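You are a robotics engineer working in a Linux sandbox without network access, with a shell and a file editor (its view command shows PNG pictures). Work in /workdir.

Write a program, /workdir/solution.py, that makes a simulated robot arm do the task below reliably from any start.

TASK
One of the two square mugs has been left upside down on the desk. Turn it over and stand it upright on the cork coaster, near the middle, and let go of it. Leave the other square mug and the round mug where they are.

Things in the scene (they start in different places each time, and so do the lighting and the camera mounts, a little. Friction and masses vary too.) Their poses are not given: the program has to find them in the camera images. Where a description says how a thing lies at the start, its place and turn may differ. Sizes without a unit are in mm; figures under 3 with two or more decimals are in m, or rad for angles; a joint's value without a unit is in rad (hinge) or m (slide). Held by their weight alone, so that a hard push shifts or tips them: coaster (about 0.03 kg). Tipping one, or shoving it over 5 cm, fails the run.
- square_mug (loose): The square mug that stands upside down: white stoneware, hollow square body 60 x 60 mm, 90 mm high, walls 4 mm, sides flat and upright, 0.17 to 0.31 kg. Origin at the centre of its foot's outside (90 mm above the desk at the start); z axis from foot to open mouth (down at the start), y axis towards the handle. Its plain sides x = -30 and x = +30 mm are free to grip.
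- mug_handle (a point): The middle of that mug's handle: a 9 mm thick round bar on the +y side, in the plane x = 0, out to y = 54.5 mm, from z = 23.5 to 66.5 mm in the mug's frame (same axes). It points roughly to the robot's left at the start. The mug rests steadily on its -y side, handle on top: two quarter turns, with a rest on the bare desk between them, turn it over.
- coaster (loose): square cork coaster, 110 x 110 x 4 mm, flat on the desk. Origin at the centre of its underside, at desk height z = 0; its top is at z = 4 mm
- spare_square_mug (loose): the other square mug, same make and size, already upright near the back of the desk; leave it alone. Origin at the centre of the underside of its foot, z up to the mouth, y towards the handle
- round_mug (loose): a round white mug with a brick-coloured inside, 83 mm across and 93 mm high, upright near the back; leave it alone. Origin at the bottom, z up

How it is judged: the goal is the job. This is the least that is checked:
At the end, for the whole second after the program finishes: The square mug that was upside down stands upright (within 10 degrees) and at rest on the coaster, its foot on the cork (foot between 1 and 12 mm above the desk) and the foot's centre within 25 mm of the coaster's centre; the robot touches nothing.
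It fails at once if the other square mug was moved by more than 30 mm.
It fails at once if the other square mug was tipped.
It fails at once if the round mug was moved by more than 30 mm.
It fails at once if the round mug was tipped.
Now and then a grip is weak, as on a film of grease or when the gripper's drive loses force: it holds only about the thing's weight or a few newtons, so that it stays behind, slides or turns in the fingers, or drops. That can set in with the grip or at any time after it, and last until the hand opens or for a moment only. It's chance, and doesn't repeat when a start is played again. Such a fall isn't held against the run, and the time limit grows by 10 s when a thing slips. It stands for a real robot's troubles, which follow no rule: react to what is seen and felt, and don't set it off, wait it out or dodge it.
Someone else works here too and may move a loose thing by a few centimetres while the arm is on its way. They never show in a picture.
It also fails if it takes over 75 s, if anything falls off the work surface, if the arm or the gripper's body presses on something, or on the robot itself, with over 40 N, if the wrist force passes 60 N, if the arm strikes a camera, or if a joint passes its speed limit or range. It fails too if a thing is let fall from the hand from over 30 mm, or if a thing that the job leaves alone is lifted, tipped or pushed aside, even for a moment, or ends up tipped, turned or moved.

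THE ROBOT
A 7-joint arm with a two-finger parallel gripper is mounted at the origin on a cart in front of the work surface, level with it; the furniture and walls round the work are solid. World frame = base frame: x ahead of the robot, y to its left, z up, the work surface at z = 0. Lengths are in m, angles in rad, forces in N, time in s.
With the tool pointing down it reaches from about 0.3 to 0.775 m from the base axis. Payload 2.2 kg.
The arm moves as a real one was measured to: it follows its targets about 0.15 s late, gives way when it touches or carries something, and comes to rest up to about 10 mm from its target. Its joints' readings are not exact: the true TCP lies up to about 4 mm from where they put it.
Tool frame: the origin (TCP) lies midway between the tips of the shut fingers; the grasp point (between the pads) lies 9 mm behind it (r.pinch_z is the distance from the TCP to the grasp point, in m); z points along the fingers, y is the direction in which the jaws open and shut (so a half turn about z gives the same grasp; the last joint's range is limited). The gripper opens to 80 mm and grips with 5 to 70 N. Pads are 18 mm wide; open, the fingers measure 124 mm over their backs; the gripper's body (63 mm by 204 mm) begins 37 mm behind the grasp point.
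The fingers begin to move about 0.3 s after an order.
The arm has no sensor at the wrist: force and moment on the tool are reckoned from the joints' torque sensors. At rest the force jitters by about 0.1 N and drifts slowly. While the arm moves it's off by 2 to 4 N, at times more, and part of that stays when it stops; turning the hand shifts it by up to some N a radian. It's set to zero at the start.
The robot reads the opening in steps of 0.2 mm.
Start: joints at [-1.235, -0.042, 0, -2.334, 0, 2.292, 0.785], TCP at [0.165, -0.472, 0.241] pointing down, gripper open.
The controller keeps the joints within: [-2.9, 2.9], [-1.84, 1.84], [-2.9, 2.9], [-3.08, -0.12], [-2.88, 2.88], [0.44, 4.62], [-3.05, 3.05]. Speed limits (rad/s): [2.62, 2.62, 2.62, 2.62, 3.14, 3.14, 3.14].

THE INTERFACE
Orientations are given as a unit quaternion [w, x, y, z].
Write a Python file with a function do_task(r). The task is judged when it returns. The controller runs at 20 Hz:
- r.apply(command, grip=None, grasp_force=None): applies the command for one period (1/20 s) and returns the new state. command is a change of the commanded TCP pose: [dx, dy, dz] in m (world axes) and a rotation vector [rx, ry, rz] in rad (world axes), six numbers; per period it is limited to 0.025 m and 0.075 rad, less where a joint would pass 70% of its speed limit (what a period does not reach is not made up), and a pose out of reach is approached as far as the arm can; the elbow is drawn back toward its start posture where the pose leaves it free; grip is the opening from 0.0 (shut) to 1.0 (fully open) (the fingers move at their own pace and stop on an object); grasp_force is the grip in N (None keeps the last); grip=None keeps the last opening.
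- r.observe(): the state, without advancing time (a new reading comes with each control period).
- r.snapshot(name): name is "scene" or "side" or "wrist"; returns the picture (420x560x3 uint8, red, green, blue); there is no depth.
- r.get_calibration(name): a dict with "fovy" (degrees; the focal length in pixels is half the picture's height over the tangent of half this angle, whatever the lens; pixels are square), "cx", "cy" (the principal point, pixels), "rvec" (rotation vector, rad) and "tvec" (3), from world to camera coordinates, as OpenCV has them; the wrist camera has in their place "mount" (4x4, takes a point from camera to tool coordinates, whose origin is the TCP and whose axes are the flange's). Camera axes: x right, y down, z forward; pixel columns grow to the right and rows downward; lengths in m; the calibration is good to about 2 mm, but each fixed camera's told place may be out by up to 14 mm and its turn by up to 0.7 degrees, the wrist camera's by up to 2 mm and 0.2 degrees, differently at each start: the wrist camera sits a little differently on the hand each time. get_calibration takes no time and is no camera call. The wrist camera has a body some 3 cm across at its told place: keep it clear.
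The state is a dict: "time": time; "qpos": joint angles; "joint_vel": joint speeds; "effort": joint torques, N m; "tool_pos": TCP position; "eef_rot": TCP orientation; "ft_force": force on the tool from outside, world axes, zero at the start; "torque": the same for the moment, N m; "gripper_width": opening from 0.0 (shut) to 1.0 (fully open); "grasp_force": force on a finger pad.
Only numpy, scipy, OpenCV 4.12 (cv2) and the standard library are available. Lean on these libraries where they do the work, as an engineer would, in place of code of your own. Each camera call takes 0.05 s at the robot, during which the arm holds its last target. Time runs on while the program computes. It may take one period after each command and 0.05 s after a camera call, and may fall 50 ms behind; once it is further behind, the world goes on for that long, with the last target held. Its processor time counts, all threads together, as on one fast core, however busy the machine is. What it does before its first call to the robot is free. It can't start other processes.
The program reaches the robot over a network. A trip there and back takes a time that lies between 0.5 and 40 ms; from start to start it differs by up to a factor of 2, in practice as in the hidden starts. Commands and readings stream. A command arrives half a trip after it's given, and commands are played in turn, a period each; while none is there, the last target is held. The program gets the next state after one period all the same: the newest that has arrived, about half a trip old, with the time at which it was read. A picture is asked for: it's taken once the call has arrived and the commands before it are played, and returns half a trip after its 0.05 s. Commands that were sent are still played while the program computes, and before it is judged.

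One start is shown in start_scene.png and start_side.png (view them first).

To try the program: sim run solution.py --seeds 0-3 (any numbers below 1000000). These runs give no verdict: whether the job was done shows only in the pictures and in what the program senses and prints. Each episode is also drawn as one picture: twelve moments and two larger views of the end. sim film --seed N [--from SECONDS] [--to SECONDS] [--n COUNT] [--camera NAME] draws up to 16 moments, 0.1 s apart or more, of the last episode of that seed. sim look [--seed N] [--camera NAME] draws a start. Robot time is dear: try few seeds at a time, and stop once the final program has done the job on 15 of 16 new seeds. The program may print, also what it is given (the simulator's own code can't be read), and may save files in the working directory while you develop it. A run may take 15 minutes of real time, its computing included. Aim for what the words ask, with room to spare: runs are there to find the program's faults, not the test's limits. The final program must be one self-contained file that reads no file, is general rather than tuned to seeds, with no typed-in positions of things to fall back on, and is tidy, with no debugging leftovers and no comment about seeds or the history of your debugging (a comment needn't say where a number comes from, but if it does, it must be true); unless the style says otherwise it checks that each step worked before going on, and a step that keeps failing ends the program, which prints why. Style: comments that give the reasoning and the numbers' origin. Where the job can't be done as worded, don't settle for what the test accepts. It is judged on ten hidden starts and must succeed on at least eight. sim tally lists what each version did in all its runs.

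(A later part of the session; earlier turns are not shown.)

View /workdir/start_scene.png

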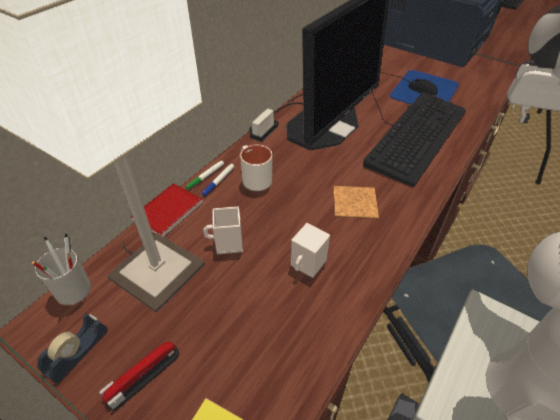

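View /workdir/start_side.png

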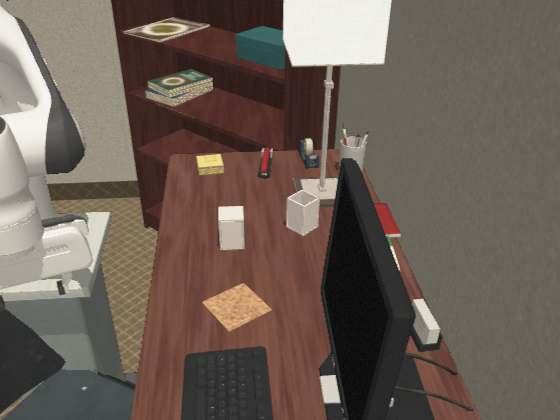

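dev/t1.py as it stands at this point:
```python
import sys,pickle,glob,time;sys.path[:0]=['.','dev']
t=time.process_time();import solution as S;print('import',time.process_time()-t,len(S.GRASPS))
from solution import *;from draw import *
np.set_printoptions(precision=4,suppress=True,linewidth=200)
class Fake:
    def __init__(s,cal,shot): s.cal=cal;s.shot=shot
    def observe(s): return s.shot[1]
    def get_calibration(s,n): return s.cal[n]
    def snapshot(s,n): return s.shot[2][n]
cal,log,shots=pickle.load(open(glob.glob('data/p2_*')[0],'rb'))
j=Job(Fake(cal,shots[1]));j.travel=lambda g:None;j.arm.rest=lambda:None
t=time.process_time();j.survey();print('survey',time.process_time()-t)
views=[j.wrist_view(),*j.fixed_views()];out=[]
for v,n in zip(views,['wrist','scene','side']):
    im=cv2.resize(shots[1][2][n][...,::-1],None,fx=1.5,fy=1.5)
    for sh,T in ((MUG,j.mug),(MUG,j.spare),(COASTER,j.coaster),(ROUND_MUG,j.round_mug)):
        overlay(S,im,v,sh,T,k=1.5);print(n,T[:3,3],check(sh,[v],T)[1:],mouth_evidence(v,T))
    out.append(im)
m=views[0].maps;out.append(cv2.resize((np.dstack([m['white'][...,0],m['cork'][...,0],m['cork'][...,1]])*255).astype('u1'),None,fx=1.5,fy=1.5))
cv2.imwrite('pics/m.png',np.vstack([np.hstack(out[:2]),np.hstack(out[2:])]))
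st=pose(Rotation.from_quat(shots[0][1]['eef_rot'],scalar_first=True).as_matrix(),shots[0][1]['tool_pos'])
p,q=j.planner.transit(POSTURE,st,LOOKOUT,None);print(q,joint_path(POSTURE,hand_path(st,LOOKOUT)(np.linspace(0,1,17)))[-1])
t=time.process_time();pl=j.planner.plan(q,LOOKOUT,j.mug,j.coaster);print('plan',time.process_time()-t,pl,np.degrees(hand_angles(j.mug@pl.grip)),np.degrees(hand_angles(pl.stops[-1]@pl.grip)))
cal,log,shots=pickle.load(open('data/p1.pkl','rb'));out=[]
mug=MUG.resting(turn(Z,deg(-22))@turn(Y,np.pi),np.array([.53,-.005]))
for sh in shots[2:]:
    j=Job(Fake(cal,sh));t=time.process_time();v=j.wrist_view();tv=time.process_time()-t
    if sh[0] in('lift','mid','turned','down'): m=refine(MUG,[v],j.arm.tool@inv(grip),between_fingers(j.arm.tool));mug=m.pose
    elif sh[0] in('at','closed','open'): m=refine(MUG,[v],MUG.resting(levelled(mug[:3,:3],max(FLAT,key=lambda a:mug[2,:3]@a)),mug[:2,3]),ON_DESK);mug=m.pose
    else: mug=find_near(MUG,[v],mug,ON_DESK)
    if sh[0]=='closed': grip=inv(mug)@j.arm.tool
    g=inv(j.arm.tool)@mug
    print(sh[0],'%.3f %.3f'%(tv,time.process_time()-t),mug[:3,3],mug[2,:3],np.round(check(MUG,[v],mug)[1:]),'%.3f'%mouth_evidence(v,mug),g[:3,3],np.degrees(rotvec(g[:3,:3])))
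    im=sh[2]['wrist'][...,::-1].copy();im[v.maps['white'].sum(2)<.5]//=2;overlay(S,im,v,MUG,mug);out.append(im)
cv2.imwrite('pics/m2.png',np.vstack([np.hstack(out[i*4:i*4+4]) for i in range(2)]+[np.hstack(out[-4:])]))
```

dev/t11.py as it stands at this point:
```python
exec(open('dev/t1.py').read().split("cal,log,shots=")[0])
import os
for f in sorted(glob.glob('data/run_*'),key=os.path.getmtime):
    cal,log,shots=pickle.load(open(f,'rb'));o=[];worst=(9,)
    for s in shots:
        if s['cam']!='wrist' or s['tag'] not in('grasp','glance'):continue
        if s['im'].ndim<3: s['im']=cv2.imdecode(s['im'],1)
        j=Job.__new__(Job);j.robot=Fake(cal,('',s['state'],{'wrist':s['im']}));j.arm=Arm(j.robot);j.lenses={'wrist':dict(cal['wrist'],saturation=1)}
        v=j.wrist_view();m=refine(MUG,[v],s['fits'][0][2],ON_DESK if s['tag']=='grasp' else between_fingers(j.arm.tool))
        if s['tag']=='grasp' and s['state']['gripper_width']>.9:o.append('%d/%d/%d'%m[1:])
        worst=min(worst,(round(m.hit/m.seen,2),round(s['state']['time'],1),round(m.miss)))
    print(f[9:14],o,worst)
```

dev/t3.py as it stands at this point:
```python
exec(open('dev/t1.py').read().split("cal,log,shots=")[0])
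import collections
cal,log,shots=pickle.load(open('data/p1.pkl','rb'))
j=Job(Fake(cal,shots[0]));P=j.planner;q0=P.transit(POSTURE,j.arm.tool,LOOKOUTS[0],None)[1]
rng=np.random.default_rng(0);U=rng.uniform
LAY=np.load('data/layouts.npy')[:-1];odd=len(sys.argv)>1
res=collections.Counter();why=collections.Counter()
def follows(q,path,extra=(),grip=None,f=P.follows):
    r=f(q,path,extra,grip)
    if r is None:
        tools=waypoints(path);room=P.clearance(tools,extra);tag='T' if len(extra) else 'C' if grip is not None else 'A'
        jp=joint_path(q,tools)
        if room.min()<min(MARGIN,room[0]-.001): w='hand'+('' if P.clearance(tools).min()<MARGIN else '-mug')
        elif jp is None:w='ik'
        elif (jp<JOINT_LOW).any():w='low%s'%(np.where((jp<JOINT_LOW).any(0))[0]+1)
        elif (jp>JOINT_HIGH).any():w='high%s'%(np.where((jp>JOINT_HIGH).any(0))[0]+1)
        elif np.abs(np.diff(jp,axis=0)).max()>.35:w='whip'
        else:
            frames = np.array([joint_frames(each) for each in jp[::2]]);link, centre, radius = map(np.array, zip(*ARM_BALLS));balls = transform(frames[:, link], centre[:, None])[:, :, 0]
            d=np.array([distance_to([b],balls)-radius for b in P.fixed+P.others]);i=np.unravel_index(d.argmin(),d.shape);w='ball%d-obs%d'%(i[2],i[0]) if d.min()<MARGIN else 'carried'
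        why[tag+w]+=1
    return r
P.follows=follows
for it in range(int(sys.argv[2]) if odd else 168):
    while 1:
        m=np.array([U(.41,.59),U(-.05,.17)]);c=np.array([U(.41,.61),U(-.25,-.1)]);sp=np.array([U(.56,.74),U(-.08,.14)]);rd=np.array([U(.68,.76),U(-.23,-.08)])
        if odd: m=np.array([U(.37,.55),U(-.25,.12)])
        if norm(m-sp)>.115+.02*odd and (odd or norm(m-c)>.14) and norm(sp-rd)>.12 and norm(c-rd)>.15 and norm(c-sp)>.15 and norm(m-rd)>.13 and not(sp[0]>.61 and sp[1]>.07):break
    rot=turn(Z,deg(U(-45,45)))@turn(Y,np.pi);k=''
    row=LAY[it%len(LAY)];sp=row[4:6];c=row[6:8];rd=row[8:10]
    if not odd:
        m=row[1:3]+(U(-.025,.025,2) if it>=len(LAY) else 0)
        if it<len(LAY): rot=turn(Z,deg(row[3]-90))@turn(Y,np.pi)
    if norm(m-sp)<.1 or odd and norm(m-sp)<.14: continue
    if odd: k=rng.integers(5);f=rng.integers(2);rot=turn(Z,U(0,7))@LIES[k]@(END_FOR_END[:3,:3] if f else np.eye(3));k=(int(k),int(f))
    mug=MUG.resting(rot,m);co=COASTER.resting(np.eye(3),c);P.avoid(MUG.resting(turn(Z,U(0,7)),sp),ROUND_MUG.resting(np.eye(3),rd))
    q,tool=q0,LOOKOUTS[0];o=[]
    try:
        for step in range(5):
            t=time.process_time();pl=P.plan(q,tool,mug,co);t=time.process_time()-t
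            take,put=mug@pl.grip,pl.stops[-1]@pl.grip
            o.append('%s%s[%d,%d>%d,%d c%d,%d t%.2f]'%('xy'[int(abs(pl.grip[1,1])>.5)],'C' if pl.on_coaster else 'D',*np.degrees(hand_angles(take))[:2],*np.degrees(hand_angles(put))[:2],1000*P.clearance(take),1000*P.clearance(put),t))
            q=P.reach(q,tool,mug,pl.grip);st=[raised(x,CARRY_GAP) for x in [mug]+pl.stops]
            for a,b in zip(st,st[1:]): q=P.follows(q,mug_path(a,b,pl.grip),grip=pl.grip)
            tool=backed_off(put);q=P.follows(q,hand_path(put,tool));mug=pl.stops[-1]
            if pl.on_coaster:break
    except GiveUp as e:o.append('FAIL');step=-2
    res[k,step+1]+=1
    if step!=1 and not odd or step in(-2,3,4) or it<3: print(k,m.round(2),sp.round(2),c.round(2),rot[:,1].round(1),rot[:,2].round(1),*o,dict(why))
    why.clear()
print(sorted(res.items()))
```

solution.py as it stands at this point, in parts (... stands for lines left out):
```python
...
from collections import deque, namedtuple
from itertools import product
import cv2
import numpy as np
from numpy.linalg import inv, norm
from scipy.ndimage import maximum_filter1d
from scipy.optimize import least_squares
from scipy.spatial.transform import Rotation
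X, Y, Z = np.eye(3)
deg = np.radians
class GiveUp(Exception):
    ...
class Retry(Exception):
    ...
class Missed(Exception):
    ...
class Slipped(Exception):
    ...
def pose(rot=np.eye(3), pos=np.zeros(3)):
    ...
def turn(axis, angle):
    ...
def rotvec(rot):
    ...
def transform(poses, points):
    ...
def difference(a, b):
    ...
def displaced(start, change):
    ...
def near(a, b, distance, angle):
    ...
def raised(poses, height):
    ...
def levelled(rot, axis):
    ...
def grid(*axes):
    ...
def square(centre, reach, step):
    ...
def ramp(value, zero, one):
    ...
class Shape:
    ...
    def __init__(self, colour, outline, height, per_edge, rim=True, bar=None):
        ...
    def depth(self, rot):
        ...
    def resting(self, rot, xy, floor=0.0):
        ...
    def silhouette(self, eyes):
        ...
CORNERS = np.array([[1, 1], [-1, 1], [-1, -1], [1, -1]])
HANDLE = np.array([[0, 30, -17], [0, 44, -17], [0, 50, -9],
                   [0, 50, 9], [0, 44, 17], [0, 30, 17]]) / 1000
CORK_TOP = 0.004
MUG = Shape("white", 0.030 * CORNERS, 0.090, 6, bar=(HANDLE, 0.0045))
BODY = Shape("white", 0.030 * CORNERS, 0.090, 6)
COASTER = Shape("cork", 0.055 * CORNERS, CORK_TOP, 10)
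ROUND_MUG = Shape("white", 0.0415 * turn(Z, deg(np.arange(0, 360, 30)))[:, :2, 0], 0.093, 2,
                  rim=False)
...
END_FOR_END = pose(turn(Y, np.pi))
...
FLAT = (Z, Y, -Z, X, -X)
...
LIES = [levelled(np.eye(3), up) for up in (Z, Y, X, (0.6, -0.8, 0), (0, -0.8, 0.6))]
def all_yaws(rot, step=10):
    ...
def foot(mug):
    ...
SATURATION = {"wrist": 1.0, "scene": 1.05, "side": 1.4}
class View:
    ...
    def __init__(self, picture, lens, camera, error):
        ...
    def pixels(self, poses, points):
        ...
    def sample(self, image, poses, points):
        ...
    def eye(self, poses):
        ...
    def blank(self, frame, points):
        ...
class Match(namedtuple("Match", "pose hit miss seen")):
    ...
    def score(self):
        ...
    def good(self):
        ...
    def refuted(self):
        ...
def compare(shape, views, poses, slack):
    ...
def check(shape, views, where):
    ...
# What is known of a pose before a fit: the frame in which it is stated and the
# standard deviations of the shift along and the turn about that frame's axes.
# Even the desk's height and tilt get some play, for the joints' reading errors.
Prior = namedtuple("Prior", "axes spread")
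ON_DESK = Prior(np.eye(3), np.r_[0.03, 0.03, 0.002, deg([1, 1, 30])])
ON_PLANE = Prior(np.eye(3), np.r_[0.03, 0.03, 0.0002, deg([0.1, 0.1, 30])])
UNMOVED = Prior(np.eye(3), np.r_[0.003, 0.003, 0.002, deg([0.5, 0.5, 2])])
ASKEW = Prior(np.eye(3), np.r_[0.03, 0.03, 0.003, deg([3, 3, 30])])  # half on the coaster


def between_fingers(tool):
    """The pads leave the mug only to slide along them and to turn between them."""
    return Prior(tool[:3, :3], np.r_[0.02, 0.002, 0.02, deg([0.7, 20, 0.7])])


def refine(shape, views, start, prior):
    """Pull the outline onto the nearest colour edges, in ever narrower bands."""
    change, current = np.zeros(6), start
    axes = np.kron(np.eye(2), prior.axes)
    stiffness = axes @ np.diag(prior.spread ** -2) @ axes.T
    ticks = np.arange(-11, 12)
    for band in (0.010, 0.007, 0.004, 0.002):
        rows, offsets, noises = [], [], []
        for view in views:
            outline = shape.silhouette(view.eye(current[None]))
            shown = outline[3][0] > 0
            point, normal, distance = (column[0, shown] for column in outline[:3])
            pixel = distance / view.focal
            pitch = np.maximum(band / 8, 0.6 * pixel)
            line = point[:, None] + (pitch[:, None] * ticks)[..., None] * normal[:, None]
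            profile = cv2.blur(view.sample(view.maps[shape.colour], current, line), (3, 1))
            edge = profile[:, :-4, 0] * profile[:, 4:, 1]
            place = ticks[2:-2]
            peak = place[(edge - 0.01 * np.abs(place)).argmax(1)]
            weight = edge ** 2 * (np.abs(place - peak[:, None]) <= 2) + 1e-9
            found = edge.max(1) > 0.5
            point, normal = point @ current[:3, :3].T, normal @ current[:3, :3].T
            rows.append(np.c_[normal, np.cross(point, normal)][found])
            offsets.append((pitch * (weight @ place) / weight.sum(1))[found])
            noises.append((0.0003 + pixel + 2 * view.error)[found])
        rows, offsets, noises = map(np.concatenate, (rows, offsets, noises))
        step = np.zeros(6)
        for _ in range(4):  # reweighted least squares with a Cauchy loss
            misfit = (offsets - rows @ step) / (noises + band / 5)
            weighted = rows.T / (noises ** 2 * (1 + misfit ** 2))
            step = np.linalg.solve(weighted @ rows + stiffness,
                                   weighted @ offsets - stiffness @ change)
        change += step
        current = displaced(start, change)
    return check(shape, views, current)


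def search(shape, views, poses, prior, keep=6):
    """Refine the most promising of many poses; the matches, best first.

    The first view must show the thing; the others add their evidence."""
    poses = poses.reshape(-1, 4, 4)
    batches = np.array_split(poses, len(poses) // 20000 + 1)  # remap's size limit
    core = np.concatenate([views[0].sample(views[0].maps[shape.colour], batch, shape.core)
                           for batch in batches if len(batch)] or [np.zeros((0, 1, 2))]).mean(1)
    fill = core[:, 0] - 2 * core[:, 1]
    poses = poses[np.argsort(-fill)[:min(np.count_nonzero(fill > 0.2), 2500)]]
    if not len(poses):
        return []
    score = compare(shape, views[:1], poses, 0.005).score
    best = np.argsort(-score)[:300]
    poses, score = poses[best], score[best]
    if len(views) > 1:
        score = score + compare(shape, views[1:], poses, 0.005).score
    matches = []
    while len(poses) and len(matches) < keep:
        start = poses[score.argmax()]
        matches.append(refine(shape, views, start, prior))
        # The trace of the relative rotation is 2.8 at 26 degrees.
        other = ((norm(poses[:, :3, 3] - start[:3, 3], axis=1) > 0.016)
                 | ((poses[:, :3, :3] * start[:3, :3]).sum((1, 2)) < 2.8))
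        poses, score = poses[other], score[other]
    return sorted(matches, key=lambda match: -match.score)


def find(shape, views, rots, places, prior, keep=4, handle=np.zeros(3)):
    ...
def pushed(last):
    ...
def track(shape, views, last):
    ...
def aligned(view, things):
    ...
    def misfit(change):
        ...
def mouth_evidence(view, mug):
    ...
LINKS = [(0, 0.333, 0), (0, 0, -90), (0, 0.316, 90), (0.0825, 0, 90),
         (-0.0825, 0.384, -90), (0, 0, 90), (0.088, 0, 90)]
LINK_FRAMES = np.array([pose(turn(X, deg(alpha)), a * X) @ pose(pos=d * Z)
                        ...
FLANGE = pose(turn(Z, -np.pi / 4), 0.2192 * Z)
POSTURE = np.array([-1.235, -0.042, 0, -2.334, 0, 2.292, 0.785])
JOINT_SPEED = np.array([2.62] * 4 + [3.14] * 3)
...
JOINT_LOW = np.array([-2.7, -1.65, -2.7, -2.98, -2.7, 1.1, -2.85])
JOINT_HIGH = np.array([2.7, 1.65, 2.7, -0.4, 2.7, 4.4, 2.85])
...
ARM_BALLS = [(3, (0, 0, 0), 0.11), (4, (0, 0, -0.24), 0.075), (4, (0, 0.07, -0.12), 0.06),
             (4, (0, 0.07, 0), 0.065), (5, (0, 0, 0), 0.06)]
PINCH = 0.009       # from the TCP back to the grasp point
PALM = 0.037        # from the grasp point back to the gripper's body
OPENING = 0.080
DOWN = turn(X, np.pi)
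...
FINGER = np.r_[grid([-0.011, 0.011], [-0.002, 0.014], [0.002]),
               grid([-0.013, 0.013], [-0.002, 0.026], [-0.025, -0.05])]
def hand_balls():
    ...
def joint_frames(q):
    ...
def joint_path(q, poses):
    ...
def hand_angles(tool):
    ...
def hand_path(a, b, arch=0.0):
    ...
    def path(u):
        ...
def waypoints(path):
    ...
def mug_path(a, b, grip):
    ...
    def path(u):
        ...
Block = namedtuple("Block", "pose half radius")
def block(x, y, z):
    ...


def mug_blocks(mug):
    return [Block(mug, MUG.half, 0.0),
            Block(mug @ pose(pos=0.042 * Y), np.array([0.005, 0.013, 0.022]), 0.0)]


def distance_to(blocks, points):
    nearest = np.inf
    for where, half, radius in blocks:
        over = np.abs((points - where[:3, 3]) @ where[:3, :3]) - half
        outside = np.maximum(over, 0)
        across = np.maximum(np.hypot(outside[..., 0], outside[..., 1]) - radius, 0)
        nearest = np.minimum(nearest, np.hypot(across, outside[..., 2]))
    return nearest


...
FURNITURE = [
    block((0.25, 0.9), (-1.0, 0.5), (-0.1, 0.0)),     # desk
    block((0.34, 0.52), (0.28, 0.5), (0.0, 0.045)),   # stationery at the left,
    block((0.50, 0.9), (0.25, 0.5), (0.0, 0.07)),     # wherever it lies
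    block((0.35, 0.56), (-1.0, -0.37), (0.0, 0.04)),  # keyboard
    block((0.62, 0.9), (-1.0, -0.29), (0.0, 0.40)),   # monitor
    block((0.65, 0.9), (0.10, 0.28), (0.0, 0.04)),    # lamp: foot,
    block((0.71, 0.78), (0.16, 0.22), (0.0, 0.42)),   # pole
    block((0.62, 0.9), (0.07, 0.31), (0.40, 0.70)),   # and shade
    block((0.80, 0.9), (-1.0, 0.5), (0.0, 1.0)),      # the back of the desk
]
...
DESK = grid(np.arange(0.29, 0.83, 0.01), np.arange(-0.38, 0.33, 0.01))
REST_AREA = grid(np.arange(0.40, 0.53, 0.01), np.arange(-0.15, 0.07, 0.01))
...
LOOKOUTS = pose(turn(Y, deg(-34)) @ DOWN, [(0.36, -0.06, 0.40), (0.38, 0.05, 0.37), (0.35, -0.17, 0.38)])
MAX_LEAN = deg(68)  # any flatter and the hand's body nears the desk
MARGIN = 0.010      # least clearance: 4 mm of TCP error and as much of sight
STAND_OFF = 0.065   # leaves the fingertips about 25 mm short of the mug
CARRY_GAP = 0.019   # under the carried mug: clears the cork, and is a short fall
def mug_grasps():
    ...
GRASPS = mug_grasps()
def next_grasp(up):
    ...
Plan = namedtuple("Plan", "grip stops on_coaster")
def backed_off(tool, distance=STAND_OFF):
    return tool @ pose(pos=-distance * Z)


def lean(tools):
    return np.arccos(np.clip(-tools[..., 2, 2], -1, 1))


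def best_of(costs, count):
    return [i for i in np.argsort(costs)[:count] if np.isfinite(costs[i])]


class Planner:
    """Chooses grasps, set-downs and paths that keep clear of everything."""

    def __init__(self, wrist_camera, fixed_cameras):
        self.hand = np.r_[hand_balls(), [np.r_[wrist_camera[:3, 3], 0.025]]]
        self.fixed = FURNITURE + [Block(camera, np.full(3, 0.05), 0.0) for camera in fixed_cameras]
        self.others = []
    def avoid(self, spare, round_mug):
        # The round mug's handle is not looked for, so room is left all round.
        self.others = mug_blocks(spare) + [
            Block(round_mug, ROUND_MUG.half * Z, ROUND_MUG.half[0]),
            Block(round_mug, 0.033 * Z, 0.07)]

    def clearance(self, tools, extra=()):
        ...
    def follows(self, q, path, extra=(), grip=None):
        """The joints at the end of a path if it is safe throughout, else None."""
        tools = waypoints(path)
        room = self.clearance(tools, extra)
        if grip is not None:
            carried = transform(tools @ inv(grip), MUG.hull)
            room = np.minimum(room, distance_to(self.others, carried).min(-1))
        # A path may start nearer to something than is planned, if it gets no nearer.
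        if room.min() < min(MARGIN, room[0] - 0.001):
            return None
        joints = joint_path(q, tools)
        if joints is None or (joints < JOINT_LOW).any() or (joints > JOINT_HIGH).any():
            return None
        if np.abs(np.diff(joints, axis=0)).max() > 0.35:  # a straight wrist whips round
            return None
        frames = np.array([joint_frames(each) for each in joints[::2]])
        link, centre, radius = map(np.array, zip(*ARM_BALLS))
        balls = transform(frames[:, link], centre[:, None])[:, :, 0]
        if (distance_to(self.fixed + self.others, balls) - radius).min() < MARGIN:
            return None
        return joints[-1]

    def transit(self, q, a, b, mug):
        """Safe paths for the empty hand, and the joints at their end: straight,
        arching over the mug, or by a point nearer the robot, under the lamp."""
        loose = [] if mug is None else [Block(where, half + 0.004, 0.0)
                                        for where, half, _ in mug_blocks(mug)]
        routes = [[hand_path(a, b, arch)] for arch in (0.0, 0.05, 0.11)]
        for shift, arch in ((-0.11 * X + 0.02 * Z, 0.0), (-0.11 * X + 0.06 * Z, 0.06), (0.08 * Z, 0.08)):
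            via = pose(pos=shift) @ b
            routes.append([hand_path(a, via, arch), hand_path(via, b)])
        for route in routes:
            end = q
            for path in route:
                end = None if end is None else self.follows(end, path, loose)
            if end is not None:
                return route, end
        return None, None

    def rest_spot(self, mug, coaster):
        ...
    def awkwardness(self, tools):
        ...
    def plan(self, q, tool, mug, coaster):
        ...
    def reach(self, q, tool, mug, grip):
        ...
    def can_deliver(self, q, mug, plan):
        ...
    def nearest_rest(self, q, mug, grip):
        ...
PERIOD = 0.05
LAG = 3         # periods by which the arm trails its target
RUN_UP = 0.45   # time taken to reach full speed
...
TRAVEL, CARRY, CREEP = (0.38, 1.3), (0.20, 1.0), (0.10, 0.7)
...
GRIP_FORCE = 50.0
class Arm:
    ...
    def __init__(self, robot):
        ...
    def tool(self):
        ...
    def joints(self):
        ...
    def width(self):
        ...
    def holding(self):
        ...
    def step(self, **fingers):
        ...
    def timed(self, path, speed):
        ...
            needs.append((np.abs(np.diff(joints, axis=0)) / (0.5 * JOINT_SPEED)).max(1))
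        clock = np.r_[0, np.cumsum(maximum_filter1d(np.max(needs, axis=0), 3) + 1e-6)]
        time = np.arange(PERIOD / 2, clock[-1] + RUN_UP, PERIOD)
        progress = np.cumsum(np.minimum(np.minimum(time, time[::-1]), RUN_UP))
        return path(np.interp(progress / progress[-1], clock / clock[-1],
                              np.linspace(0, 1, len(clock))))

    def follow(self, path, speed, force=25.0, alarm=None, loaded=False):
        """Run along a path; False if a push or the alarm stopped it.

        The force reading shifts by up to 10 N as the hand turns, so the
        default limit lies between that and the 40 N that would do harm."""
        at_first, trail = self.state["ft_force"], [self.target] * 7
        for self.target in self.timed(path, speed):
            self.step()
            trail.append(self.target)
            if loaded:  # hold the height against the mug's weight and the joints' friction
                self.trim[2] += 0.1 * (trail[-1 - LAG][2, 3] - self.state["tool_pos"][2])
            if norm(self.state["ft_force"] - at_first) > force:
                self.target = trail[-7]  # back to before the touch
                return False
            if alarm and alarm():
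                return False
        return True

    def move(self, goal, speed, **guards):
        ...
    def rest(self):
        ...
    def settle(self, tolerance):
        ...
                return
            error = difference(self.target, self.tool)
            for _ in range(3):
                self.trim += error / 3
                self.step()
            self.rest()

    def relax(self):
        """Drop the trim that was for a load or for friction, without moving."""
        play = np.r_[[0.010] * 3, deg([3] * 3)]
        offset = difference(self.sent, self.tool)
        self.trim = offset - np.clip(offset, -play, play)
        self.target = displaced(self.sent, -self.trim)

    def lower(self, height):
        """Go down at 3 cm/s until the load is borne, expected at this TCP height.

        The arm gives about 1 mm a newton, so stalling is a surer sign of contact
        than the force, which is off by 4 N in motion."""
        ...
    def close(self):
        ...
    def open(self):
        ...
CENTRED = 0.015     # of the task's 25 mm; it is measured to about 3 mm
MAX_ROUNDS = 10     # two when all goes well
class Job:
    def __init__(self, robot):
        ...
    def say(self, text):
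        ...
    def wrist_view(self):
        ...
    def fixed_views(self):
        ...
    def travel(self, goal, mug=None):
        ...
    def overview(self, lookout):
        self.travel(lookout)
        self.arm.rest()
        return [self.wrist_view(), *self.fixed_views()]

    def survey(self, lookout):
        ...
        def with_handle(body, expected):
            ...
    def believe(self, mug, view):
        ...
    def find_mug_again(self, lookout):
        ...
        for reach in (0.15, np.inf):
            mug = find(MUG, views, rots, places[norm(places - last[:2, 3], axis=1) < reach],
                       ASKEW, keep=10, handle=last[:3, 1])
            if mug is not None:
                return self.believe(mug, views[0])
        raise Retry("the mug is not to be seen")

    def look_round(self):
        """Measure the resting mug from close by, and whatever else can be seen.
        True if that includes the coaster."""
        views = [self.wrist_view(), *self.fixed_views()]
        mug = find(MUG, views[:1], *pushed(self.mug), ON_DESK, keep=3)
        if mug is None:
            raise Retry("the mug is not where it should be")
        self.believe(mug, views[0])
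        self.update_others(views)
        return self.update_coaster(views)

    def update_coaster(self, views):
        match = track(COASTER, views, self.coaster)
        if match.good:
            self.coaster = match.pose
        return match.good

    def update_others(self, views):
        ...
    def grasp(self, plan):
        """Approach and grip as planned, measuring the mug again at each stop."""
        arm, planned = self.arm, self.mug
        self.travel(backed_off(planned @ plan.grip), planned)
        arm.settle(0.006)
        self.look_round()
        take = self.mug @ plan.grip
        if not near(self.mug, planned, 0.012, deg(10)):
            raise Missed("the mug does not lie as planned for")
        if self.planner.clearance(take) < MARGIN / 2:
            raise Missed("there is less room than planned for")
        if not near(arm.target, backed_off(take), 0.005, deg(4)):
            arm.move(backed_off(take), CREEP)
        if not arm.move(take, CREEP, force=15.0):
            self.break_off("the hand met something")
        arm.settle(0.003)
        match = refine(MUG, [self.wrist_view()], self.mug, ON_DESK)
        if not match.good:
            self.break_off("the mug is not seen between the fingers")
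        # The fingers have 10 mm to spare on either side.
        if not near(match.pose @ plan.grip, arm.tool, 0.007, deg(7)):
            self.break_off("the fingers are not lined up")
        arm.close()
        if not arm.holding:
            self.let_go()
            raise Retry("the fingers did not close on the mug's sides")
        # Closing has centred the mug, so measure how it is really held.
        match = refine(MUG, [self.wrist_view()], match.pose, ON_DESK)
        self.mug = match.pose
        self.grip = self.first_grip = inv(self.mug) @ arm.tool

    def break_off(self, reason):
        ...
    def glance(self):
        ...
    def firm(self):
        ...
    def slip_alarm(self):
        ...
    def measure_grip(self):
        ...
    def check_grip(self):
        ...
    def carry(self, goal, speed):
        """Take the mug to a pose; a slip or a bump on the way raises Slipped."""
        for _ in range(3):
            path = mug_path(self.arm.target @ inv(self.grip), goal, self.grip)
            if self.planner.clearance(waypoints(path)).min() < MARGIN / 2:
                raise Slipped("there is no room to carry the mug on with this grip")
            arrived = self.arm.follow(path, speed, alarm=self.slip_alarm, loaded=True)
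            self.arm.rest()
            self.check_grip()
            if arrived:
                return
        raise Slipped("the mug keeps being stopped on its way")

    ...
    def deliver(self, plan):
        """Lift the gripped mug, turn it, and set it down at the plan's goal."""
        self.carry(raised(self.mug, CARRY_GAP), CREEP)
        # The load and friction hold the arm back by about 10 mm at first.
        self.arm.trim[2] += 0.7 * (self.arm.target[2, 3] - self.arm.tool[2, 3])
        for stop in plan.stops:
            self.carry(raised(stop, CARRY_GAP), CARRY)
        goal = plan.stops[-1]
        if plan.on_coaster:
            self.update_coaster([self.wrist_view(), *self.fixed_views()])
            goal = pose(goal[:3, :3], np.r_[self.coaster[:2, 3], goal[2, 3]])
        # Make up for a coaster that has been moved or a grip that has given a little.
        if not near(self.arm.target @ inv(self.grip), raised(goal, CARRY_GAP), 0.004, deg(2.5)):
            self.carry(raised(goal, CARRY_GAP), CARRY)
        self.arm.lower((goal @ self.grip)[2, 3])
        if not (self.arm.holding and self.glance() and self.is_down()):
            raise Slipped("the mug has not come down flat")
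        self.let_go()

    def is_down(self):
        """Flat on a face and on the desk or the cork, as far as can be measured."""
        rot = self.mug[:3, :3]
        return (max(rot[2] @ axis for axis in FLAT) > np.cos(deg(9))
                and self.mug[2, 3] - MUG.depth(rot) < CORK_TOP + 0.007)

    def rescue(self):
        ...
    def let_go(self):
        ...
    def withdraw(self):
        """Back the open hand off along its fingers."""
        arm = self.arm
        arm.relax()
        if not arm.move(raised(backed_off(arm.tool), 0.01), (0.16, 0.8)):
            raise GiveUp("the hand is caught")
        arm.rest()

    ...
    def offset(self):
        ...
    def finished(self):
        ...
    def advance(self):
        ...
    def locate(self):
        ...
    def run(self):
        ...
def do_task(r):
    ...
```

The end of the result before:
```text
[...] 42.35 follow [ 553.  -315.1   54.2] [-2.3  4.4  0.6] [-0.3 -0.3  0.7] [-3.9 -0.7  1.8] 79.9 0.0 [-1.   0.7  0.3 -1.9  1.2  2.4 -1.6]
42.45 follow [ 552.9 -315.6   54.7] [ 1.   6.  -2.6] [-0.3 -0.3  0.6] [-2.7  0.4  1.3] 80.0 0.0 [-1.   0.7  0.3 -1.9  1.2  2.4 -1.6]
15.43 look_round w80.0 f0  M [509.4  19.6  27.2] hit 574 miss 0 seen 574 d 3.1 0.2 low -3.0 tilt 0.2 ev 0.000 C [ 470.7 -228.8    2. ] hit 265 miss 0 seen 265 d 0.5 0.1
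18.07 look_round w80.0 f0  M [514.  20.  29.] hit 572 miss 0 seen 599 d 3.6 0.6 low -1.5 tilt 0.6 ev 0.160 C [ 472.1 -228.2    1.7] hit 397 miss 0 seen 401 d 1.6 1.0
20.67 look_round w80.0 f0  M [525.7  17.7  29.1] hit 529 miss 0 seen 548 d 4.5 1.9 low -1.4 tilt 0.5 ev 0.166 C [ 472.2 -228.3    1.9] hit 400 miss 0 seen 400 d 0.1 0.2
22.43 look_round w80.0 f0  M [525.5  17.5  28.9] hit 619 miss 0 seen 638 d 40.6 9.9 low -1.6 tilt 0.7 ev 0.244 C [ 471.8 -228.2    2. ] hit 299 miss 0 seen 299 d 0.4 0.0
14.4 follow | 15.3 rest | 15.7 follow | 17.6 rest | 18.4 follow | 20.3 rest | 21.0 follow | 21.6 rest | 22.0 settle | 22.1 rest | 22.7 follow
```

```bash
cd /workdir; python3 - <<'E'
s=open('solution.py').read()
def rep(a,b):
    global s
    assert s.count(a)==1,a
    s=s.replace(a,b)
def between(a,b,new):
    global s
    i=s.index(a);j=s.index(b,i);s=s[:i]+new+s[j:]
between("def refine(","def search(",'''def edge_offsets(shape, view, where, band):
    """Look across the outline, `band` to either side, for the colour's edge.
    For each point found: how the pose moves it, its offset, and its noise."""
    outline = shape.silhouette(view.eye(where[None]))
    point, normal, distance = (column[0, outline[3][0] > 0] for column in outline[:3])
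    pixel = distance / view.focal
    pitch, ticks = np.maximum(band / 8, 0.6 * pixel), np.arange(-11, 12)
    line = point[:, None] + (pitch[:, None] * ticks)[..., None] * normal[:, None]
    profile = cv2.blur(view.sample(view.maps[shape.colour], where, line), (3, 1))
    edge, ticks = profile[:, :-4, 0] * profile[:, 4:, 1], ticks[2:-2]
    peak = ticks[(edge - 0.01 * np.abs(ticks)).argmax(1)]
    weight = edge ** 2 * (np.abs(ticks - peak[:, None]) <= 2) + 1e-9
    point, normal = point @ where[:3, :3].T, normal @ where[:3, :3].T
    return np.c_[normal, np.cross(point, normal), pitch * (weight @ ticks) / weight.sum(1),
                 0.0003 + pixel + 2 * view.error][edge.max(1) > 0.5]


def refine(shape, views, start, prior):
    """Pull the outline onto the nearest colour edges, in ever narrower bands."""
    change, current = np.zeros(6), start
    axes = np.kron(np.eye(2), prior.axes)
    stiffness = axes @ np.diag(prior.spread ** -2) @ axes.T
    for band in (0.010, 0.005, 0.002):
        for _ in range(4):
            found = np.concatenate([edge_offsets(shape, view, current, band) for view in views])
            rows, offsets, noises = found[:, :6], found[:, 6], found[:, 7]
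            step = np.zeros(6)
            for _ in range(4):  # reweighted least squares with a Cauchy loss
                misfit = (offsets - rows @ step) / (noises + band / 5)
                weighted = rows.T / (noises ** 2 * (1 + misfit ** 2))
                step = np.linalg.solve(weighted @ rows + stiffness,
                                       weighted @ offsets - stiffness @ change)
            change += step
            current = displaced(start, change)
            if norm(step[:3]) + 0.05 * norm(step[3:]) < band / 5:
                break
    return check(shape, views, current)


''')
between("def search(","    matches = []",'''def search(shape, views, poses, prior, keep):
    """Refine the most promising of many poses; the matches, best first.

    The first view must show the thing; the others add their evidence."""
    poses = poses.reshape(-1, 4, 4)
    if not len(poses):
        return []
    batches = np.array_split(poses, len(poses) // 20000 + 1)  # for remap's size limit
    core = np.concatenate([views[0].sample(views[0].maps[shape.colour], batch, shape.core)
                           for batch in batches]).mean(1)
    poses = poses[best_of(2 * core[:, 1] - core[:, 0], 2500)]
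    score = compare(shape, views[:1], poses, 0.005).score
    best = best_of(-score, 300)
    poses, score = poses[best], score[best] + compare(shape, views, poses[best], 0.002).score
''')
rep('''def best_of(costs, count):
    return [i for i in np.argsort(costs)[:count] if np.isfinite(costs[i])]


''','')
rep('''def ramp(''','''def best_of(costs, count):
    order = np.argsort(costs)[:count]
    return order[np.isfinite(costs[order])]


def ramp(''')
open('solution.py','w').write(s)
E
cat > dev/lib.py <<'E'
exec(open('dev/t1.py').read().split("cal,log,shots=")[0])
import os
def runs():
    for f in sorted(glob.glob('data/run_*'),key=os.path.getmtime):
        cal,log,shots=pickle.load(open(f,'rb'))
        for s in shots:
            if s['im'].ndim<3: s['im']=cv2.imdecode(s['im'],1)
        yield f[9:-4],cal,log,shots
def mkjob(cal,shots,i):
    s=shots[i];j=Job(Fake(cal,('',s['state'],{x['cam']:x['im'] for x in shots[i:i+3][::-1]})));j.cameras=s['cameras'];j.mug=s['mug'];j.grip=s['grip'];j.coaster=s['coaster'];return j
E
cat > dev/t12.py <<'E'
exec(open('dev/lib.py').read())
np.set_printoptions(precision=1)
for name,cal,log,shots in runs():
    W=[i for i,s in enumerate(shots) if s['cam']=='wrist']
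    for i in W:
        if shots[i]['tag']=='look_round':
            j=mkjob(cal,shots,i);v=j.wrist_view();t=time.process_time();m=find(MUG,[v],*pushed(j.mug),ON_DESK,keep=3);t=time.process_time()-t
            print('   ',name,'%.1f %.2f'%(shots[i]['state']['time'],t),m[:3,3]*1000,'%.1f'%np.degrees(np.arctan2(m[1,0],m[0,0])),'%d/%d/%d'%check(MUG,[v],m)[1:])
    i=[i for i in W if shots[i]['tag']=='deliver'][-1];j=mkjob(cal,shots,i);F=j.fixed_views()
    m=refine(MUG,F,j.mug,Prior(np.eye(3),np.r_[.008,.008,.003,deg([.5,.5,1])]));c=refine(COASTER,F,COASTER.resting(levelled(j.coaster[:3,:3],Z),j.coaster[:2,3]),ON_PLANE)
    k=mkjob(cal,shots,W[-1]);v=k.wrist_view();mf=find(MUG,[v],*pushed(k.mug),ON_DESK);cf=track(COASTER,[v],k.coaster);cf=refine(COASTER,[v],cf.pose,ON_DESK)
    F2=k.fixed_views();m2=refine(MUG,F2,MUG.resting(mf[:3,:3],mf[:2,3],.004),ON_PLANE);c2=refine(COASTER,F2,COASTER.resting(levelled(j.coaster[:3,:3],Z),j.coaster[:2,3]),ON_PLANE)
    print(name,'hover shift',(m.pose-j.mug)[:3,3]*1000,'%d/%d/%d'%m[1:],'| actual',(c.pose-cf.pose)[:2,3]*1000,'| final wrist',(foot(mf)-cf.pose[:3,3])*1000,'final fixed',(m2.pose-c2.pose)[:2,3]*1000)
E
python3 dev/t12.py
```

```text
import 1.170642674 260
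    4412 5.7 0.07 [529.5 -59.   45.1] 174.6 502/0/529
    4412 14.8 0.05 [510.4 -51.2  28.7] 176.0 583/0/583
    4412 17.4 0.06 [515.  -50.7  29.1] 176.3 511/0/581
    4412 29.4 0.06 [ 531.5 -276.6   46.9] 135.8 589/0/637
4412 hover shift [ 4.6 -7.3  1. ] 209/0/312 | actual [ 4.8 -6. ] | final wrist [  6.4 -10.    0.7] final fixed [  4.9 -11. ]
    1431 5.2 0.07 [ 438.3 -117.2   46. ] 148.8 448/0/582
    1431 6.4 0.06 [ 438.  -117.2   45.9] 148.4 435/0/565
    1431 10.1 0.06 [ 437.8 -117.7   46.2] 148.5 475/0/580
    1431 11.1 0.06 [ 438.  -118.1   45.5] 148.7 414/0/595
    1431 21.0 0.05 [ 439.9 -120.1   27.5] 177.1 576/0/576
    1431 23.7 0.05 [ 445.  -118.7   30.3] 177.3 464/0/572
    1431 36.6 0.05 [ 386.2 -301.7   45.2] 132.4 517/0/546
1431 hover shift [ 3.6 -5.5  0.7] 196/0/312 | actual [ 3.5 -5.6] | final wrist [ 4.3 -7.6  2. ] final fixed [ 5.4 -9. ]
    14133 5.5 0.06 [573.5  77.6  46.1] 156.0 663/0/667
    14133 8.5 0.04 [572.3  78.2  45.3] 156.0 624/0/673
    14133 17.3 0.05 [499.3  38.2  45.3] -173.8 621/0/657
    14133 19.4 0.06 [501.2  39.6  46.6] -173.9 476/0/488
    14133 29.1 0.05 [500.6  39.6  27.6] -174.5 579/0/579
    14133 31.7 0.06 [504.6  41.1  30.3] -174.3 577/0/604
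    14133 45.1 0.06 [ 417.1 -224.7   45.5] 140.1 585/0/603
14133 hover shift [ 1.9 -5.7  0. ] 195/0/305 | actual [ 2.9 -5.4] | final wrist [ 5.1 -7.3  2.8] final fixed [ 5.5 -8.6]
    19008 5.7 0.06 [544.   40.4  44.9] 159.1 596/0/596
    19008 15.4 0.05 [509.4  19.6  27.2] -172.0 574/0/574
    19008 18.1 0.06 [513.9  20.   29. ] -172.0 572/0/599
    19008 20.7 0.06 [525.7  17.7  29.1] -170.1 529/0/548
    19008 22.4 0.06 [525.5  17.5  28.9] -170.0 619/0/638
    19008 34.6 0.05 [ 474.  -227.1   45.1] 144.0 559/0/590
19008 hover shift [ 5.6 -7.6  1. ] 192/0/300 | actual [ 5.4 -5. ] | final wrist [ 8.7 -5.   1.2] final fixed [ 8.5 -8.3]
    2834 5.4 0.06 [492.6 149.7  45.1] 172.8 553/0/570
    2834 15.7 0.06 [468.9  59.8  28. ] -172.4 531/0/548
    2834 18.7 0.05 [474.7  61.   29.7] -172.5 545/0/571
    2834 25.0 0.05 [482.3  64.1  29.6] -172.1 528/0/542
    2834 26.1 0.05 [482.8  65.   29.7] -172.1 586/0/609
    2834 29.4 0.05 [482.1  64.3  29.3] -172.1 583/0/598
    2834 30.4 0.06 [482.2  64.5  29.3] -172.1 582/0/605
    2834 43.6 0.06 [ 559.3 -306.    46.8] 130.6 583/0/600
2834 hover shift [ 4.7 -7.1 -1.5] 172/0/313 | actual [ 4.9 -5.1] | final wrist [11.1 -9.5  1.6] final fixed [ 10.8 -11.4]
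```

```bash
cd /workdir; python3 - <<'E'
s=open('solution.py').read()
def rep(a,b):
    global s
    assert s.count(a)==1,a
    s=s.replace(a,b)
def between(a,b,new):
    global s
    i=s.index(a);j=s.index(b,i);s=s[:i]+new+s[j:]
rep('''alarm=None, loaded=False):
        """Run along a path; False if a push or the alarm stopped it.
''','''alarm=None, steady=np.zeros(3)):
        """Run along a path; False if a push or the alarm stopped it.  Errors from
        load and friction in the direction `steady` are trimmed out on the way.
''')
between("            if loaded:","            if norm(self.state","""            error = trail[-1 - LAG][:3, 3] - self.state["tool_pos"]
            self.trim[:3] += 0.12 * (error @ steady) * steady
""")
rep("alarm=self.slip_alarm, loaded=True)","alarm=self.slip_alarm, steady=Z)")
rep("""        arm.settle(0.006)
""","""        arm.rest()
""")
rep("""        if not near(arm.target, backed_off(take), 0.005, deg(4)):
            arm.move(backed_off(take), CREEP)
        if not arm.move(take, CREEP, force=15.0):
""","""        # The fingers have only 10 mm to spare on either side, so line up first.
        if not near(arm.tool, backed_off(take), 0.0025, deg(2.5)):
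            arm.anchor()
            arm.move(backed_off(take), CREEP, steady=take[:3, 1])
            arm.settle(0.003)
        if not arm.move(take, CREEP, force=12.0, steady=take[:3, 1]):
""")
rep("""        # The fingers have 10 mm to spare on either side.
""","")
rep('''    def relax(self):
        """Drop the trim that was for a load or for friction, without moving."""
        play = np.r_[[0.010] * 3, deg([3] * 3)]
        offset = difference(self.sent, self.tool)
        self.trim = offset - np.clip(offset, -play, play)
        self.target = displaced(self.sent, -self.trim)
''','''    def anchor(self):
        """Take the target to be where the arm is, without changing the command."""
        self.target, self.trim = self.tool, difference(self.sent, self.tool)

    def relax(self):
        """Drop the trim that was for a load or for friction, without moving."""
        play = np.r_[[0.010] * 3, deg([3] * 3)]
        offset = difference(self.sent, self.tool)
        self.trim = offset - np.clip(offset, -play, play)
        self.target = displaced(self.sent, -self.trim)
''')
rep("""        if not arm.move(raised(backed_off(arm.tool), 0.01), (0.16, 0.8)):""","""        if not arm.move(raised(backed_off(arm.tool), 0.01), (0.16, 0.8), steady=arm.tool[:3, 1]):""")
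between("        if plan.on_coaster:\n            self.update_coaster","        self.arm.lower((goal",'''        if plan.on_coaster:
            goal = pose(goal[:3, :3], np.r_[self.aim_at_coaster(), goal[2, 3]])
        # Make up for a new aim, or for a grip that has given a little.
        if not near(self.arm.target @ inv(self.grip), raised(goal, CARRY_GAP), 0.003, deg(2.5)):
            self.carry(raised(goal, CARRY_GAP), CARRY)
''')
rep('''    def is_down(self):''','''    def aim_at_coaster(self):
        """Where to send the mug that hovers over the coaster and hides it from the
        wrist camera.  The fixed cameras see both, which shows whether the coaster
        has moved and cancels the joints' reading errors, some 8 mm in this posture."""
        views = self.fixed_views()
        if views and self.update_coaster(views):
            seen = refine(MUG, views, self.mug, HOVERING)
            if seen.good:
                return (self.coaster - seen.pose + self.mug)[:2, 3]
        return self.coaster[:2, 3]

    def is_down(self):''')
rep("""ASKEW = Prior(""","""HOVERING = Prior(np.eye(3), np.r_[0.008, 0.008, 0.003, deg([0.5, 0.5, 1])])
ASKEW = Prior(""")
rep("""        return self.update_coaster(views)

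    def update_coaster(self, views):
        match = track(COASTER, views, self.coaster)
        if match.good:
            self.coaster = match.pose
        return match.good
""","""        # Seen in the same picture as the mug, their offset is free of arm errors.
        return self.update_coaster(views[:1], 150) or self.update_coaster(views)

    def update_coaster(self, views, least_pixels=0):
        match = track(COASTER, views, self.coaster)
        found = match.good and match.hit > least_pixels
        if found:
            self.coaster = match.pose
        return found
""")
rep("""        self.others = mug_blocks(spare) + [
            Block(round_mug, ROUND_MUG.half * Z, ROUND_MUG.half[0]),
            Block(round_mug, 0.033 * Z, 0.07)]
""","""        # These must not even be touched, so they are taken to be 5 mm bigger.
        self.others = grown(mug_blocks(spare) + [
            Block(round_mug, ROUND_MUG.half * Z, ROUND_MUG.half[0]),
            Block(round_mug, 0.033 * Z, 0.068)], 0.005)
""")
rep('''def distance_to(''','''def grown(blocks, extra):
    return [Block(where, half + extra, radius) for where, half, radius in blocks]


def distance_to(''')
rep("""        loose = [] if mug is None else [Block(where, half + 0.004, 0.0)
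                                        for where, half, _ in mug_blocks(mug)]
""","""        loose = [] if mug is None else grown(mug_blocks(mug), 0.004)
""")
rep("""        # A path may start nearer to something than is planned, if it gets no nearer.
        if room.min() < min(MARGIN, room[0] - 0.001):
            return None
""","""        # In mid-path, at speed, the arm strays further than at the ends.  A path
        # may start nearer to something than was planned, if it gets no nearer.
        from_end = np.minimum(*(np.abs(tools - end).max((1, 2)) for end in tools[[0, -1]]))
        needed = min(MARGIN, room[0] - 0.001) + 0.008 * ramp(from_end, 0.1, 0.3)
        if (room < needed).any():
            return None
""")
open('solution.py','w').write(s)
s=open('dev/t3.py').read()
rep("if room.min()<min(MARGIN,room[0]-.001): w='hand'+('' if P.clearance(tools).min()<MARGIN","if room.min()<.018: w='hand'+('' if P.clearance(tools).min()<.018")
open('dev/t3.py','w').write(s)
E
python3 dev/t3.py | cut -c1-260 & python3 dev/t3.py odd 200 | grep -v '^(3' | cut -c1-700 > /tmp/odd; wait; cat /tmp/odd
```

```text
import 0.9047341849999999 260
 [0.46 0.07] [0.58 0.16] [ 0.42 -0.23] [0.3 1.  0. ] [ 0. -0. -1.] xD[73,29>103,-59 c20,31 t0.13] xC[103,37>58,-52 c33,40 t0.20] {'Thand-mug': 2}
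 [ 0.45 -0.04] [ 0.69 -0.03] [ 0.53 -0.27] [0.5 0.8 0. ] [ 0. -0. -1.] xD[56,45>101,-45 c46,33 t0.23] xC[101,45>41,-45 c30,30 t0.13] {}
 [0.55 0.04] [0.71 0.02] [ 0.52 -0.21] [-0.7  0.7  0. ] [ 0.  0. -1.] xD[132,45>102,-45 c46,30 t0.14] xC[102,37>12,-52 c33,49 t0.16] {'Chand': 3}
 [0.62 0.05] [0.72 0.04] [ 0.54 -0.29] [0.3 1.  0. ] [ 0. -0. -1.] yD[-15,-22>14,-22 c37,64 t0.19] xD[104,52>104,-37 c30,33 t0.15] xC[104,37>29,-52 c33,33 t0.12] {'Thand-mug': 2, 'Chand': 1}
 [0.45 0.04] [0.56 0.09] [ 0.53 -0.18] [0.1 1.  0. ] [ 0. -0. -1.] yD[-4,-7>10,-7 c27,66 t0.44] xD[100,45>100,-44 c42,33 t0.20] xC[100,37>55,-52 c33,34 t0.10] {'Thand-mug': 2}
 [ 0.58 -0.04] [0.72 0.02] [ 0.41 -0.17] [0.2 1.  0. ] [ 0. -0. -1.] yD[-9,-7>5,-7 c36,66 t0.16] xD[95,52>95,-37 c30,25 t0.17] xC[95,37>65,-52 c33,51 t0.10] {'Thand': 6}
 [ 0.58 -0.05] [0.7  0.03] [ 0.46 -0.17] [-0.  1.  0.] [ 0.  0. -1.] yD[0,7>15,7 c30,66 t0.13] xD[105,52>105,-37 c30,33 t0.14] xC[105,37>60,-52 c33,51 t0.10] {'Thand-mug': 2}
 [0.59 0.05] [0.72 0.01] [ 0.47 -0.14] [0.4 0.9 0. ] [ 0. -0. -1.] xD[69,-7>99,-7 c16,64 t0.23] xD[99,45>99,-44 c46,33 t0.15] xC[99,37>69,-52 c33,51 t0.10] {'Thand-mug': 2}
 [ 0.58 -0.09] [ 0.69 -0.02] [ 0.52 -0.22] [0. 1. 0.] [ 0. -0. -1.] yD[-1,-7>13,-7 c35,66 t0.22] xD[103,45>88,-45 c46,33 t0.15] xC[88,37>58,-52 c33,26 t0.10] {'Thand-mug': 2}
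 [0.57 0.1 ] [0.69 0.01] [ 0.51 -0.2 ] [0.3 1.  0. ] [ 0. -0. -1.] yD[-17,-7>12,-7 c46,66 t0.11] xD[102,45>102,-45 c46,33 t0.14] xC[102,45>57,-45 c30,42 t0.09] {'Thand-mug': 2}
 [0.6  0.01] [0.72 0.03] [ 0.54 -0.21] [0.3 0.9 0. ] [ 0. -0. -1.] xD[70,-7>100,-7 c18,62 t0.17] xD[100,52>100,-37 c30,33 t0.14] xC[100,37>40,-52 c33,35 t0.10] {'Thand-mug': 2}
 [0.62 0.04] [0.72 0.04] [ 0.54 -0.29] [-0.2  1.   0. ] [ 0.  0. -1.] yD[11,-15>11,-14 c30,63 t0.09] xD[101,52>101,-37 c30,33 t0.17] xC[101,45>41,-45 c30,31 t0.10] {'Thand-mug': 2, 'Thand': 4}
 [0.56 0.03] [ 0.73 -0.  ] [ 0.46 -0.22] [0.5 0.9 0. ] [ 0. -0. -1.] xD[63,-7>93,-7 c29,64 t0.42] xD[93,45>93,-45 c46,33 t0.12] xC[93,37>63,-52 c33,44 t0.09] {'Thand': 6, 'Thand-mug': 2}
 [ 0.59 -0.04] [0.72 0.02] [ 0.41 -0.17] [0.7 0.7 0. ] [ 0. -0. -1.] yD[-44,-7>15,-7 c20,66 t0.12] xD[105,52>105,-37 c30,28 t0.17] xC[105,37>60,-52 c33,51 t0.10] {'Thand-mug': 2, 'Thand': 4}
 [ 0.6  -0.07] [0.7  0.03] [ 0.46 -0.17] [-0.5  0.9  0. ] [ 0.  0. -1.] FAIL {}
 [0.61 0.02] [0.72 0.01] [ 0.47 -0.14] [0.6 0.8 0. ] [ 0. -0. -1.] xD[53,-7>98,-7 c12,64 t0.24] xD[98,45>98,-45 c46,33 t0.12] xC[98,37>68,-52 c33,51 t0.09] {'Thand-mug': 2}
 [ 0.58 -0.07] [ 0.69 -0.02] [ 0.52 -0.22] [0.6 0.8 0. ] [ 0. -0. -1.] xD[52,-7>97,-7 c28,64 t0.30] xD[97,45>97,-45 c46,33 t0.13] xC[97,37>52,-52 c33,36 t0.10] {'Thand-mug': 2}
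 [ 0.58 -0.17] [0.71 0.02] [ 0.41 -0.27] [0.7 0.8 0. ] [ 0. -0. -1.] yD[-40,-7>4,-7 c32,66 t0.29] xD[94,52>94,-37 c30,33 t0.17] xC[94,45>49,-45 c30,30 t0.10] {'Thand-mug': 2, 'Thand': 4}
 [0.45 0.03] [0.56 0.09] [ 0.53 -0.18] [-0.7  0.7  0. ] [ 0.  0. -1.] yD[43,-7>13,-7 c34,66 t0.13] xD[103,45>103,-44 c30,33 t0.14] xC[103,37>58,-52 c31,32 t0.09] {'Thand-mug': 2}
 [ 0.54 -0.07] [0.66 0.  ] [ 0.4  -0.25] [0.1 1.  0. ] [ 0. -0. -1.] yD[-5,-7>9,-7 c34,66 t0.23] xD[99,45>99,-44 c46,33 t0.15] xC[99,45>54,-45 c30,32 t0.10] {'Thand-mug': 2}
 [ 0.57 -0.05] [0.7  0.03] [ 0.46 -0.17] [-0.2  1.   0. ] [ 0.  0. -1.] yD[14,7>14,7 c25,66 t0.22] xD[104,52>104,-37 c30,32 t0.22] xC[104,37>59,-52 c33,51 t0.15] {'Thand-mug': 2}
 [ 0.56 -0.08] [0.71 0.04] [ 0.43 -0.25] [0.6 0.8 0. ] [ 0. -0. -1.] xD[50,-7>95,-7 c22,59 t0.43] xD[95,45>95,-45 c46,33 t0.23] xC[95,44>50,-45 c30,30 t0.16] {'Thand-mug': 2}
 [ 0.56 -0.1 ] [ 0.69 -0.02] [ 0.52 -0.22] [0.2 1.  0. ] [ 0. -0. -1.] yD[-8,-7>6,-7 c41,66 t0.34] xD[96,45>96,-44 c46,33 t0.19] xC[96,37>51,-52 c33,37 t0.10] {'Thand-mug': 2, 'Thand': 4}
 [0.58 0.12] [0.69 0.01] [ 0.51 -0.2 ] [0.3 1.  0. ] [ 0. -0. -1.] yD[-15,-15>14,-15 c36,63 t0.10] xD[104,45>104,-45 c45,33 t0.16] xC[104,45>59,-45 c30,41 t0.10] {'Thand-mug': 2}
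 [ 0.6  -0.01] [0.72 0.03] [ 0.54 -0.21] [-0.1  1.   0. ] [ 0.  0. -1.] yD[4,-7>4,-7 c33,66 t0.18] xD[94,45>94,-45 c46,33 t0.18] xC[94,45>34,-45 c30,40 t0.10] {'Thand': 6}
 [ 0.6  -0.17] [0.71 0.02] [ 0.41 -0.27] [0.7 0.8 0. ] [ 0. -0. -1.] yD[-41,7>3,7 c35,66 t0.14] xD[93,52>93,-37 c30,33 t0.18] xC[93,45>48,-45 c30,30 t0.11] {'Thand-mug': 2, 'Thand': 4}
[(('', -1), 1), (('', 2), 144), (('', 3), 22)]
import 0.9033298409999999 260
(0, 0) [ 0.42 -0.09] [0.58 0.16] [ 0.42 -0.23] [ 1. -0.  0.] [0. 0. 1.] xC[-1,-7>-1,-7 c54,58 t0.75] {}
(1, 1) [ 0.48 -0.12] [ 0.69 -0.03] [ 0.53 -0.27] [-0. -0.  1.] [-1. -0. -0.] xD[1,22>-58,22 c21,34 t1.63] xC[121,52>46,-37 c16,29 t0.86] {'Tlow[4]': 56, 'Twhip': 7, 'Tik': 8, 'Chand': 40, 'Thand-mug': 8}
(1, 1) [ 0.44 -0.25] [0.68 0.02] [ 0.48 -0.28] [-0.  0.  1.] [-0.8  0.6 -0. ] xD[-34,-22>-19,-22 c34,34 t1.72] xD[-19,-22>-34,-22 c34,34 t0.88] FAIL {'Tlow[4]': 105, 'Chand': 7, 'Tlow[5]': 9, 'Tik': 140, 'Twhip': 12, 'Chigh[7]': 10, 'Tlow[1 4 5]': 12, 'Thigh[7]': 36, 'Tlow[4 5]': 22, 'Cwhip': 3, 'Thand-mug': 11, 'Ahigh[7]': 2, 'Thand': 8}
(4, 1) [ 0.51 -0.11] [0.66 0.02] [ 0.53 -0.25] [-0.3 -0.5 -0.8] [ 0.4  0.7 -0.6] xD[58,-8>-76,45 c65,46 t0.31] yD[13,-7>13,-7 c66,66 t4.70] xD[103,45>88,-44 c46,33 t0.22] xC[88,45>43,-45 c30,30 t0.16] {'Thand': 122, 'Thand-mug': 2}
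(4, 1) [ 0.5  -0.18] [ 0.7  -0.04] [ 0.57 -0.29] [-0.5  0.3 -0.8] [ 0.7 -0.3 -0.6] xD[-25,-8>-85,45 c65,46 t0.20] yD[4,-7>4,-7 c66,66 t3.18] xD[94,52>94,-37 c30,33 t0.14] xC[94,45>19,-45 c30,33 t0.10] {'Thand': 132, 'Thand-mug': 4}
[(((0, 0), 1), 18), (((0, 1), 2), 25), (((0, 1), 3), 5), (((1, 0), 1), 15), (((1, 0), 2), 6), (((1, 1), -1), 1), (((1, 1), 1), 15), (((1, 1), 2), 3), (((1, 1), 3), 1), (((2, 0), 1), 15), (((2, 0), 2), 8), (((2, 0), 3), 1), (((2, 1), 1), 11), (((2, 1), 2), 8), (((3, 0), -1), 14), (((3, 0), 1), 7), (((3, 1), -1), 8), (((3, 1), 1), 1), (((4, 0), 1), 18), (((4, 0), 2), 1), (((4, 1), 1), 6), (((4, 1), 3), 7), (((4, 1), 4), 2)]
```

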